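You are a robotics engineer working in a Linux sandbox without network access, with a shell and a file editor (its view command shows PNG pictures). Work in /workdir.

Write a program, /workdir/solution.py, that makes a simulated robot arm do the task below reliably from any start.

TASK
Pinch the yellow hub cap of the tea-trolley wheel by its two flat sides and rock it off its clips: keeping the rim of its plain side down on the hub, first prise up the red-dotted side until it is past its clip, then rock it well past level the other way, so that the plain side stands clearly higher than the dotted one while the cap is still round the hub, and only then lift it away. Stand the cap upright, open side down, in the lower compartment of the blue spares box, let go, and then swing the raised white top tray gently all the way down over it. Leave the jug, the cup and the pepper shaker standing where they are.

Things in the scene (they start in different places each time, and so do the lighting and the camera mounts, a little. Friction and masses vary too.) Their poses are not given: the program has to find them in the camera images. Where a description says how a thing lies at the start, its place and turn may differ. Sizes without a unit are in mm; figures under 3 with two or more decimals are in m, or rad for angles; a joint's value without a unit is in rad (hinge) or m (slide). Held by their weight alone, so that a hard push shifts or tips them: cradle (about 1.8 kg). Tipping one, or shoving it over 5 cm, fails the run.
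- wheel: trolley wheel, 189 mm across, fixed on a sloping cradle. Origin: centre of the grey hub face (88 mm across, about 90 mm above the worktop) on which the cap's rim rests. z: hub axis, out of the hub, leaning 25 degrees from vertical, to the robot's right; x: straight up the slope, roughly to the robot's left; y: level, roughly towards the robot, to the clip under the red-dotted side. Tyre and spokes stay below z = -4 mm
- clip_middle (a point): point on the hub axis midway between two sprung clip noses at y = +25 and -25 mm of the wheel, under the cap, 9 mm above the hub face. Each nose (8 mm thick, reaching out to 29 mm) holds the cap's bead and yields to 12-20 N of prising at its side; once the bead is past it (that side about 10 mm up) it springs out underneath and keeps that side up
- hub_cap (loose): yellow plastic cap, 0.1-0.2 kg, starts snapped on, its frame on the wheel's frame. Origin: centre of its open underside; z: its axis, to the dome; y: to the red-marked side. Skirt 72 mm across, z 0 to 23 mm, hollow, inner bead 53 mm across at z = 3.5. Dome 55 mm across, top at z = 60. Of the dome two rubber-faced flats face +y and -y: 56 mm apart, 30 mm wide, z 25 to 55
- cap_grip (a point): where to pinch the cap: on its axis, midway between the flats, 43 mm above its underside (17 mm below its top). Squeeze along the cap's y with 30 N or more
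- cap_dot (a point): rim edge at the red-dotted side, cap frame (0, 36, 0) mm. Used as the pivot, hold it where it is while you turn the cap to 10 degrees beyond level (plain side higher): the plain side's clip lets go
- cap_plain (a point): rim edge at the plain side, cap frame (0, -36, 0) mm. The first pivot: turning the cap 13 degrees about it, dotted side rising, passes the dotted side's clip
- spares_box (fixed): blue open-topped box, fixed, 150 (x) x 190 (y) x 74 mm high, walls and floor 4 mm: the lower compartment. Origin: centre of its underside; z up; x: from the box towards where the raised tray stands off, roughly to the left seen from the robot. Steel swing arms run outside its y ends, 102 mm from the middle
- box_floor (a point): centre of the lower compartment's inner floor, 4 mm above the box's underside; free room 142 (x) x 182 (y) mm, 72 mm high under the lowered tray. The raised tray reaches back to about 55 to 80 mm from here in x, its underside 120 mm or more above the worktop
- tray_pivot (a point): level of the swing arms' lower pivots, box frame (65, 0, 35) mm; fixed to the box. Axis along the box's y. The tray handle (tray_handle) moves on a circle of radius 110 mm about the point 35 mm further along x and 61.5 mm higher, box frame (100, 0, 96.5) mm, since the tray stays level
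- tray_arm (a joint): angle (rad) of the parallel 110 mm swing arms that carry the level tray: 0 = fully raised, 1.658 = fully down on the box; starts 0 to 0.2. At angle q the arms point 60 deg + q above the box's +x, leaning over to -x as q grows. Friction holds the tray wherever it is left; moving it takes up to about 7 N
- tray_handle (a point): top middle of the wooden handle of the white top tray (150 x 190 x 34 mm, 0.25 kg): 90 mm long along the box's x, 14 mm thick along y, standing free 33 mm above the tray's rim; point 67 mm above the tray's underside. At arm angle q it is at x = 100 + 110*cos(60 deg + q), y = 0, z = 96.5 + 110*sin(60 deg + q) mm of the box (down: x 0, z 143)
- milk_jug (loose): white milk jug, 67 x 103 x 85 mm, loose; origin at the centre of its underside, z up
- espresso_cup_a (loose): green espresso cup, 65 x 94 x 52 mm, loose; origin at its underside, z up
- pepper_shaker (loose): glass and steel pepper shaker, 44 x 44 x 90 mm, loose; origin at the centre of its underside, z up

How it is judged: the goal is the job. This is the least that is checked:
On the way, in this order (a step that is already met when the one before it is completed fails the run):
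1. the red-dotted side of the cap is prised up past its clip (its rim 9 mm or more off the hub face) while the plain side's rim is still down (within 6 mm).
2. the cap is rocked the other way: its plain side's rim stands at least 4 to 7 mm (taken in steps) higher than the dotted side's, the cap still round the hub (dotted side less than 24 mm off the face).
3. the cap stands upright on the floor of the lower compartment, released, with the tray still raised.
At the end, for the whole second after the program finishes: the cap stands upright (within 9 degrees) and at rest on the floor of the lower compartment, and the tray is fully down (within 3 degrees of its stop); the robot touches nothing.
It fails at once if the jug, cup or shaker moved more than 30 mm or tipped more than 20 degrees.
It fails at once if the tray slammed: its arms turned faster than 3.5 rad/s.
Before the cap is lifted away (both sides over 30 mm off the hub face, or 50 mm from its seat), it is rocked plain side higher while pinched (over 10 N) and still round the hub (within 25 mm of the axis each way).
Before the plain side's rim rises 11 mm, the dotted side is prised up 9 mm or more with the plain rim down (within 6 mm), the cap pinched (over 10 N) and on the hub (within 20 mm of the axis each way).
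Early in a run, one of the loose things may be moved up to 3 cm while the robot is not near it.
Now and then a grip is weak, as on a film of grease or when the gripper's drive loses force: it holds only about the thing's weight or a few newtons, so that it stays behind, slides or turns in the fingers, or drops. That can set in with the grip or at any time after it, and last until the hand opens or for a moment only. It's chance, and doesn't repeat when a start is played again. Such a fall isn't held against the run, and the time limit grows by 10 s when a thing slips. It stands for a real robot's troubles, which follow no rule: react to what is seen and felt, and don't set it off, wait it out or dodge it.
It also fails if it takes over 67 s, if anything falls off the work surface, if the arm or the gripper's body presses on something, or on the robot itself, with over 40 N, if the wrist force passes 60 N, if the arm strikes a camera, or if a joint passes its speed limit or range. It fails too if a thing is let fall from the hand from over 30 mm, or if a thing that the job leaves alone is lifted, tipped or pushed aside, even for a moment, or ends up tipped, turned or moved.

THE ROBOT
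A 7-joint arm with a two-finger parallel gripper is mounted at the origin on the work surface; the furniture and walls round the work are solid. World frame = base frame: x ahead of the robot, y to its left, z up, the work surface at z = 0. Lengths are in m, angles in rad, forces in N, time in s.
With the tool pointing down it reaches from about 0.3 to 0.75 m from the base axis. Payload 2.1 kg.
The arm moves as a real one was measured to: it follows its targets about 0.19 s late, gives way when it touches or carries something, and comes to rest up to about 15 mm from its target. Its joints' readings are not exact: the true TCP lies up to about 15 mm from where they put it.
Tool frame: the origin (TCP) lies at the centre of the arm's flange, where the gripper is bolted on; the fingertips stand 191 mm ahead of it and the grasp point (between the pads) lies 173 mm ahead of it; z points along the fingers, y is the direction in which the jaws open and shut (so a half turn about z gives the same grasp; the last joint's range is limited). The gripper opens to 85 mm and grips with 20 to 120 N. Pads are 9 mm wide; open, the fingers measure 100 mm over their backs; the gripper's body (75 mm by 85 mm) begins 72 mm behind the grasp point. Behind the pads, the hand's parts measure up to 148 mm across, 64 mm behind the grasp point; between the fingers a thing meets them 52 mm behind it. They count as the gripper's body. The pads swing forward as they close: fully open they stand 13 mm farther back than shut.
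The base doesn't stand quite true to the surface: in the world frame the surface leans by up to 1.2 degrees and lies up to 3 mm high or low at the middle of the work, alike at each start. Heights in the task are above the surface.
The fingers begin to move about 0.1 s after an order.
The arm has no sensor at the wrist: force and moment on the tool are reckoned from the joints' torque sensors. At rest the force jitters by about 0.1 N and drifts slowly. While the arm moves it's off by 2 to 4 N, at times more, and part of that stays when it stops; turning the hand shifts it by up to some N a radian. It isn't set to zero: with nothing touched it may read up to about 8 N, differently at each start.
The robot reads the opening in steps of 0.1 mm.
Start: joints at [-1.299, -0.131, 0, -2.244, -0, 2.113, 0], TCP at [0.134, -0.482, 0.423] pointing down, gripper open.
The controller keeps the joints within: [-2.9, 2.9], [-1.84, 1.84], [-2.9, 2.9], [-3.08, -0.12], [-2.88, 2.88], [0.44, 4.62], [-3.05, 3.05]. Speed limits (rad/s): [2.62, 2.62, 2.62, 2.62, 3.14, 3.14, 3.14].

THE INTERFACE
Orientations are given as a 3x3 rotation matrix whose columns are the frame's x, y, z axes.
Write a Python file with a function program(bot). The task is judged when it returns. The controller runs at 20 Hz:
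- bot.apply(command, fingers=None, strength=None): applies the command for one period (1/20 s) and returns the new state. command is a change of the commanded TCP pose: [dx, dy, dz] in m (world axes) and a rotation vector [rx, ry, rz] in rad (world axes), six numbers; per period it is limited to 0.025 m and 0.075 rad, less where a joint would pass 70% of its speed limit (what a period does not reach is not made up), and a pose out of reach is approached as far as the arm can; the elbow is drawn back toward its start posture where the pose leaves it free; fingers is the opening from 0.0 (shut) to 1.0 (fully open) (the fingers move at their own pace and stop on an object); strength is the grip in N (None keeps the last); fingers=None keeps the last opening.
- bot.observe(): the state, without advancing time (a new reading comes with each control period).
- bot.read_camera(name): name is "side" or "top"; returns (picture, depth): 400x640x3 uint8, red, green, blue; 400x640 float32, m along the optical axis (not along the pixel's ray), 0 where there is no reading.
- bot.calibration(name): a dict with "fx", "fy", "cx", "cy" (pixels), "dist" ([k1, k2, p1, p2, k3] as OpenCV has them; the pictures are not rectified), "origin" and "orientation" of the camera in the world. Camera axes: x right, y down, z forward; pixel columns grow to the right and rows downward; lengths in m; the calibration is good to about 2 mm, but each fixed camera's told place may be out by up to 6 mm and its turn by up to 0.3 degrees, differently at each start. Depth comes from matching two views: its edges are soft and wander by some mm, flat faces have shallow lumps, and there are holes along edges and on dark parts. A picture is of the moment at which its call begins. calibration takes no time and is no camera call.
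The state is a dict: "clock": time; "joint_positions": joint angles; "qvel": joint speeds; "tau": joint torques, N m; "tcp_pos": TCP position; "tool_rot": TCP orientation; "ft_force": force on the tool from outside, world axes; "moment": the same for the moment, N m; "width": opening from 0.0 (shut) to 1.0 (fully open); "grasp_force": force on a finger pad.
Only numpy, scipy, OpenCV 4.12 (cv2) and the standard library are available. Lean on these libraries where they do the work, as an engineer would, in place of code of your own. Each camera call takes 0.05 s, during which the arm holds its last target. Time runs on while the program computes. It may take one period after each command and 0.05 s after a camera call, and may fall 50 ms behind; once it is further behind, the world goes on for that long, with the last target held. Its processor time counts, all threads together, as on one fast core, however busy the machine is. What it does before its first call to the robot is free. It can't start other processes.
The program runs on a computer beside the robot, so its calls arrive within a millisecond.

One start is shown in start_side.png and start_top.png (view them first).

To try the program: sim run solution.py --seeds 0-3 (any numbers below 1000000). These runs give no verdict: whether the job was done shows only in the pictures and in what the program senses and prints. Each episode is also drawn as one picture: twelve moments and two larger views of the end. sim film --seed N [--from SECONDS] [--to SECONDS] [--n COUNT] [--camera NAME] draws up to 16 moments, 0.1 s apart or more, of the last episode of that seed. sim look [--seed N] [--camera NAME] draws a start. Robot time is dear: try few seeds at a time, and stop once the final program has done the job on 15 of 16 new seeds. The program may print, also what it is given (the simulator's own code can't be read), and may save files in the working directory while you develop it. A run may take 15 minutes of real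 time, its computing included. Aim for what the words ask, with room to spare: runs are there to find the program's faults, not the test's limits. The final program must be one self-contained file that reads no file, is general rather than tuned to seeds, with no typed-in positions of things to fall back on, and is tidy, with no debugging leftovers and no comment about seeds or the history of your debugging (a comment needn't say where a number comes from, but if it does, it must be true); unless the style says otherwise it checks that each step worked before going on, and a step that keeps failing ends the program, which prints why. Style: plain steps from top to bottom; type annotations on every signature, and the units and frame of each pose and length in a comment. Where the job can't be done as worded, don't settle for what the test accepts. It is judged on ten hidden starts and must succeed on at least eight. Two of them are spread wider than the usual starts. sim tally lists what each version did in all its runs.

```bash
cd /workdir; ls -la; sim --help; nproc; python3 -c "import cv2, scipy, numpy; print(cv2.__version__, scipy.__version__, numpy.__version__)"; python3 -c "import matplotlib"
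```

View /workdir/start_side.png

View /workdir/start_top.png

```text
total 684
drwxr-xr-x  3 agent agent   4096 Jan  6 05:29 .
drwxr-xr-x 23 root  root    4096 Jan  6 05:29 ..
drwxr-xr-x  2 agent agent   4096 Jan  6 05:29 pics
-rw-r--r--  1 agent agent 339155 Jan  1  1970 start_side.png
-rw-r--r--  1 agent agent 347428 Jan  1  1970 start_top.png
usage: sim [-h] {run,look,film,tally} ...

positional arguments:
  {run,look,film,tally}

options:
  -h, --help            show this help message and exit
4
4.12.0 1.16.1 2.3.5
Traceback (most recent call last):
  File "<string>", line 1, in <module>
    import matplotlib
ModuleNotFoundError: No module named 'matplotlib'
```

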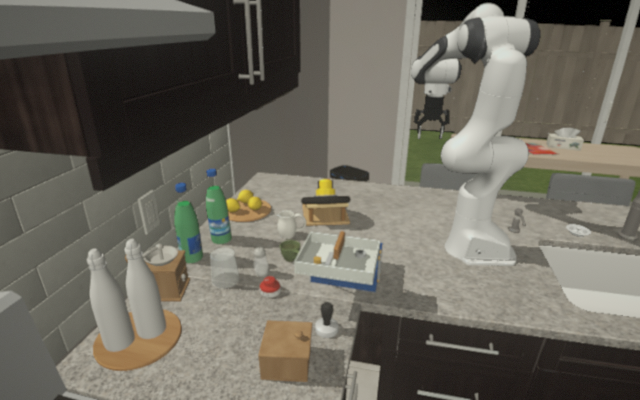

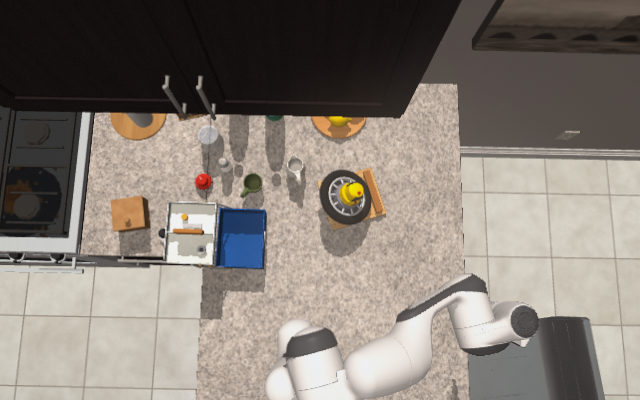

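```bash
cd /workdir; sim run --help; sim look --help; sim film --help; sim tally; ls pics
mkdir -p data; cat > grab.py <<'E'
import numpy as np, pickle, time, os
def program(bot):
    d={'s':bot.observe()}
    for c in ('side','top'):
        d[c]=[bot.read_camera(c) for _ in range(3)]
        d[c+'_cal']=bot.calibration(c)
    print(d['s'],d['side_cal'],d['top_cal'])
    n=len(os.listdir('data'))
    pickle.dump(d,open('data/g%d_%d.pkl'%(n,int(d['top_cal']['origin'][0]*1e6)),'wb'))
E
sim run grab.py --seeds 0-3; ls data pics
```

```text
usage: sim run [-h] [--seeds SEEDS] [--film] program

positional arguments:
  program

options:
  -h, --help     show this help message and exit
  --seeds SEEDS
  --film
usage: sim look [-h] [--seed SEED] [--camera CAMERA]

options:
  -h, --help       show this help message and exit
  --seed SEED
  --camera CAMERA
usage: sim film [-h] [--seed SEED] [--from START] [--to STOP] [--n N]
                [--camera CAMERA]

options:
  -h, --help       show this help message and exit
  --seed SEED
  --from START
  --to STOP
  --n N
  --camera CAMERA
no runs yet
seed 0: ran (1.6 s)
  peaks (forces smoothed over 0.04 s; joint_speed as a share of its limit): {'wrist_N': 0.04, 'joint_speed': 0.0}
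  printed:
    {'clock': 0.0, 'joint_positions': array([-1.29899419e+00, -1.32316478e-01,  3.48089061e-04, -2.24427614e+00,
           -3.42940244e-07,  2.11272718e+00,  3.68077349e-06]), 'qvel': array([-2.47726739e-03, -8.97993650e-04, -2.25052669e-03,  6.75729935e-05,
            1.20331924e-03,  3.62025224e-03,  1.41298427e-04]), 'tau': array([ -1.8703089 , -28.15655872,  -2.03222536,  25.71745947,
             0.36486398,   3.25807106,   0.08730309]), 'tcp_pos': array([ 0.13435021, -0.48140386,  0.42306401]), 'tool_rot': array([[ 2.68796794e-01, -9.63196894e-01,  1.61789153e-04],
           [-9.63196602e-01, -2.68796838e-01, -7.51681274e-04],
           [ 7.67505482e-04,  4.62147535e-05, -9.99999704e-01]]), 'ft_force': array([ 2.22393337,  2.46098938, -4.00647822]), 'moment': array([ 0.40426307, -0.1846456 ,  0.10900501]), 'grasp_force': 0.0, 'width': 1.0004215456674472} {'fx': 387.2375277622705, 'fy': 387.2375277622705, 'cx': 323.06803820149173, 'cy': 200.1880399058201, 'dist': array([-0.04241721,  0.        ,  0.        ,  0.        ,  0.        ]), 'origin': array([0.22106045, 1.16615054, 0.69637624]), 'orientation': array([[-0.97577609, -0.06932743,  0.20749634],
           [-0.21744144,  0.41176939, -0.88496621],
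           [-0.02408821, -0.90864717, -0.41686938]])} {'fx': 529.7490286204886, 'fy': 529.7490286204886, 'cx': 313.73861733117735, 'cy': 194.0753986567898, 'dist': array([-0.01745594,  0.        ,  0.        ,  0.        ,  0.        ]), 'origin': array([ 1.74879703e-01, -1.87163298e-04,  1.75282753e+00]), 'orientation': array([[-0.00320049, -0.97822674,  0.20751435],
           [-0.99995045,  0.00508686,  0.00855734],
           [-0.00942662, -0.20747668, -0.97819455]])}
seed 1: ran (1.6 s)
  peaks (forces smoothed over 0.04 s; joint_speed as a share of its limit): {'wrist_N': 0.04, 'joint_speed': 0.0}
  printed:
    {'clock': 0.0, 'joint_positions': array([-1.29899180e+00, -1.32314285e-01,  3.44751322e-04, -2.24427852e+00,
            3.33151581e-07,  2.11273351e+00, -1.04985662e-06]), 'qvel': array([-2.11425899e-03,  2.39177044e-05,  2.48562289e-03,  2.21511287e-03,
            1.51492809e-03,  1.73595526e-03,  8.52498044e-04]), 'tau': array([  0.2056703 , -26.80072054,   0.03602315,  22.79401126,
             0.73802127,   2.08783963,  -0.03283057]), 'tcp_pos': array([ 0.13434985, -0.48140429,  0.42306237]), 'tool_rot': array([[ 2.68800132e-01, -9.63195963e-01,  1.63242969e-04],
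           [-9.63195669e-01, -2.68800178e-01, -7.53097555e-04],
           [ 7.69260263e-04,  4.51978020e-05, -9.99999703e-01]]), 'ft_force': array([-0.13451789, -3.63906992, -1.06800932]), 'moment': array([-0.00509529, -0.01006047, -0.00225339]), 'grasp_force': 0.0, 'width': 1.0004215456674472} {'fx': 387.2375277622705, 'fy': 387.2375277622705, 'cx': 323.06803820149173, 'cy': 200.1880399058201, 'dist': array([-0.04241721,  0.        ,  0.        ,  0.        ,  0.        ]), 'origin': array([0.23843242, 1.17090051, 0.71978703]), 'orientation': array([[-0.97940997, -0.0713824 ,  0.1888403 ],
           [-0.20105892,  0.42924545, -0.88052465],
           [-0.01820488, -0.90036265, -0.43475934]])} {'fx': 529.7490286204886, 'fy': 529.7490286204886, 'cx': 313.73861733117735, 'cy': 194.0753986567898, 'dist': array([-0.01745594,  0.        ,  0.        ,  0.        ,  0.        ]), 'origin': array([ 0.17469691, -0.01083069,  1.74823135]), 'orientation': array([[-0.01897878, -0.98193073,  0.18828659],
           [-0.99977639,  0.0203951 ,  0.00558742],
           [-0.00932658, -0.18813845, -0.98209823]])}
seed 2: ran (1.6 s)
  peaks (forces smoothed over 0.04 s; joint_speed as a share of its limit): {'wrist_N': 0.04, 'joint_speed': 0.0}
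  printed:
    {'clock': 0.0, 'joint_positions': array([-1.29898857e+00, -1.32314203e-01,  3.46290628e-04, -2.24427637e+00,
           -2.27075526e-06,  2.11273543e+00,  5.45167612e-07]), 'qvel': array([ 1.55262243e-03,  1.01437321e-03,  1.29303919e-03, -1.74218910e-03,
            1.20848137e-03,  4.69309987e-04,  8.51428785e-05]), 'tau': array([-2.45398643e-01, -2.78677933e+01, -3.89198737e-01,  2.47783836e+01,
            4.48008003e-01,  2.66141645e+00, -1.18018471e-02]), 'tcp_pos': array([ 0.13435223, -0.48140437,  0.4230635 ]), 'tool_rot': array([[ 2.68804462e-01, -9.63194755e-01,  1.61976755e-04],
           [-9.63194458e-01, -2.68804506e-01, -7.57601139e-04],
           [ 7.73257525e-04,  4.76314539e-05, -9.99999700e-01]]), 'ft_force': array([-0.18249029, -0.32368813, -3.78233652]), 'moment': array([ 0.06674044, -0.28643969,  0.01815131]), 'grasp_force': 0.0, 'width': 1.0004215456674472} {'fx': 387.2375277622705, 'fy': 387.2375277622705, 'cx': 323.06803820149173, 'cy': 200.1880399058201, 'dist': array([-0.04241721,  0.        ,  0.        ,  0.        ,  0.        ]), 'origin': array([0.24355585, 1.16589882, 0.71486802]), 'orientation': array([[-0.97536055, -0.06352695,  0.21127263],
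           [-0.21791434,  0.42685045, -0.87767422],
           [-0.03442585, -0.90208814, -0.43017653]])} {'fx': 529.7490286204886, 'fy': 529.7490286204886, 'cx': 313.73861733117735, 'cy': 194.0753986567898, 'dist': array([-0.01745594,  0.        ,  0.        ,  0.        ,  0.        ]), 'origin': array([ 0.16070922, -0.01865349,  1.7768957 ]), 'orientation': array([[-0.02880041, -0.97852097,  0.20412556],
           [-0.99940532,  0.03206219,  0.01268947],
           [-0.01896162, -0.20363871, -0.97886247]])}
seed 3: ran (1.6 s)
  peaks (forces smoothed over 0.04 s; joint_speed as a share of its limit): {'wrist_N': 0.04, 'joint_speed': 0.0}
  printed:
    {'clock': 0.0, 'joint_positions': array([-1.29899090e+00, -1.32314634e-01,  3.43900165e-04, -2.24427664e+00,
            3.55434609e-06,  2.11273225e+00,  1.29985881e-06]), 'qvel': array([ 2.56833514e-04,  1.50430831e-03, -6.84519391e-04, -1.16420361e-03,
            5.79799344e-06, -1.65878007e-03, -2.38583764e-04]), 'tau': array([ -1.27594775, -24.97524048,  -1.4640372 ,  22.3230622 ,
             0.55198341,   2.21293776,   0.038792  ]), 'tcp_pos': array([ 0.13435008, -0.48140451,  0.42306331]), 'tool_rot': array([[ 2.68796323e-01, -9.63197025e-01,  1.66271158e-04],
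           [-9.63196731e-01, -2.68796371e-01, -7.53264551e-04],
           [ 7.70235258e-04,  4.23229056e-05, -9.99999702e-01]]), 'ft_force': array([1.55469126, 0.8514368 , 1.82044338]), 'moment': array([-0.02131273, -0.11051804,  0.05704848]), 'grasp_force': 0.0, 'width': 1.0004215456674472} {'fx': 387.2375277622705, 'fy': 387.2375277622705, 'cx': 323.06803820149173, 'cy': 200.1880399058201, 'dist': array([-0.04241721,  0.        ,  0.        ,  0.        ,  0.        ]), 'origin': array([0.22053933, 1.16347755, 0.71133139]), 'orientation': array([[-0.96846625, -0.12020348,  0.2182298 ],
           [-0.24875444,  0.41750595, -0.87396225],
           [ 0.01394107, -0.90068857, -0.43424157]])} {'fx': 529.7490286204886, 'fy': 529.7490286204886, 'cx': 313.73861733117735, 'cy': 194.0753986567898, 'dist': array([-0.01745594,  0.        ,  0.        ,  0.        ,  0.        ]), 'origin': array([ 0.1760048 , -0.01902761,  1.77194629]), 'orientation': array([[-0.0122096 , -0.98098788,  0.19368456],
           [-0.99982279,  0.01475282,  0.01169375],
           [-0.01432883, -0.19350746, -0.98099416]])}
4 run
data:
g0_160709.pkl
g1_174696.pkl
g2_174879.pkl
g3_176004.pkl

pics:
```

```bash
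cd /workdir; sed -i '/print/d' grab.py; sim run grab.py --seeds 4-11 >/dev/null; ls data pics
cat > v.py <<'E'
import pickle,glob,cv2,numpy as np
fs=sorted(glob.glob('data/g*.pkl'))
T=[];S=[]
for f in fs:
    d=pickle.load(open(f,'rb'))
    T.append(cv2.resize(d['top'][0][0][110:310,130:430,::-1],None,fx=1.6,fy=1.6,interpolation=cv2.INTER_CUBIC))
    S.append(cv2.resize(d['side'][0][0][140:340,180:480,::-1],None,fx=1.6,fy=1.6,interpolation=cv2.INTER_CUBIC))
for n,L in (('T',T),('S',S)):
    cv2.imwrite(n+'.png',np.vstack([np.hstack(L[i:i+4]) for i in range(0,12,4)]))
d=pickle.load(open(fs[2],'rb'))
def z(c,r0,r1,c0,c1,k):
    im,dp=d[c][0]; a=im[r0:r1,c0:c1,::-1]; p=dp[r0:r1,c0:c1]; lo,hi=np.percentile(p[p>0],[0.2,90])
    b=cv2.applyColorMap(np.uint8(np.clip((p-lo)/(hi-lo),0,1)*255),cv2.COLORMAP_TURBO); b[p==0]=0
    return cv2.resize(np.hstack([a,b]),None,fx=k,fy=k,interpolation=cv2.INTER_NEAREST)
cv2.imwrite('z.png',np.vstack([z('top',150,280,150,400,4),z('side',160,300,220,470,4)]))
E
python3 v.py
```

View /workdir/T.png

View /workdir/S.png

View /workdir/z.png

```text
data:
g0_160709.pkl
g10_148693.pkl
g11_150011.pkl
g1_174696.pkl
g2_174879.pkl
g3_176004.pkl
g4_176917.pkl
g5_158839.pkl
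g6_151067.pkl
g7_176045.pkl
g8_163644.pkl
g9_152243.pkl

pics:
```

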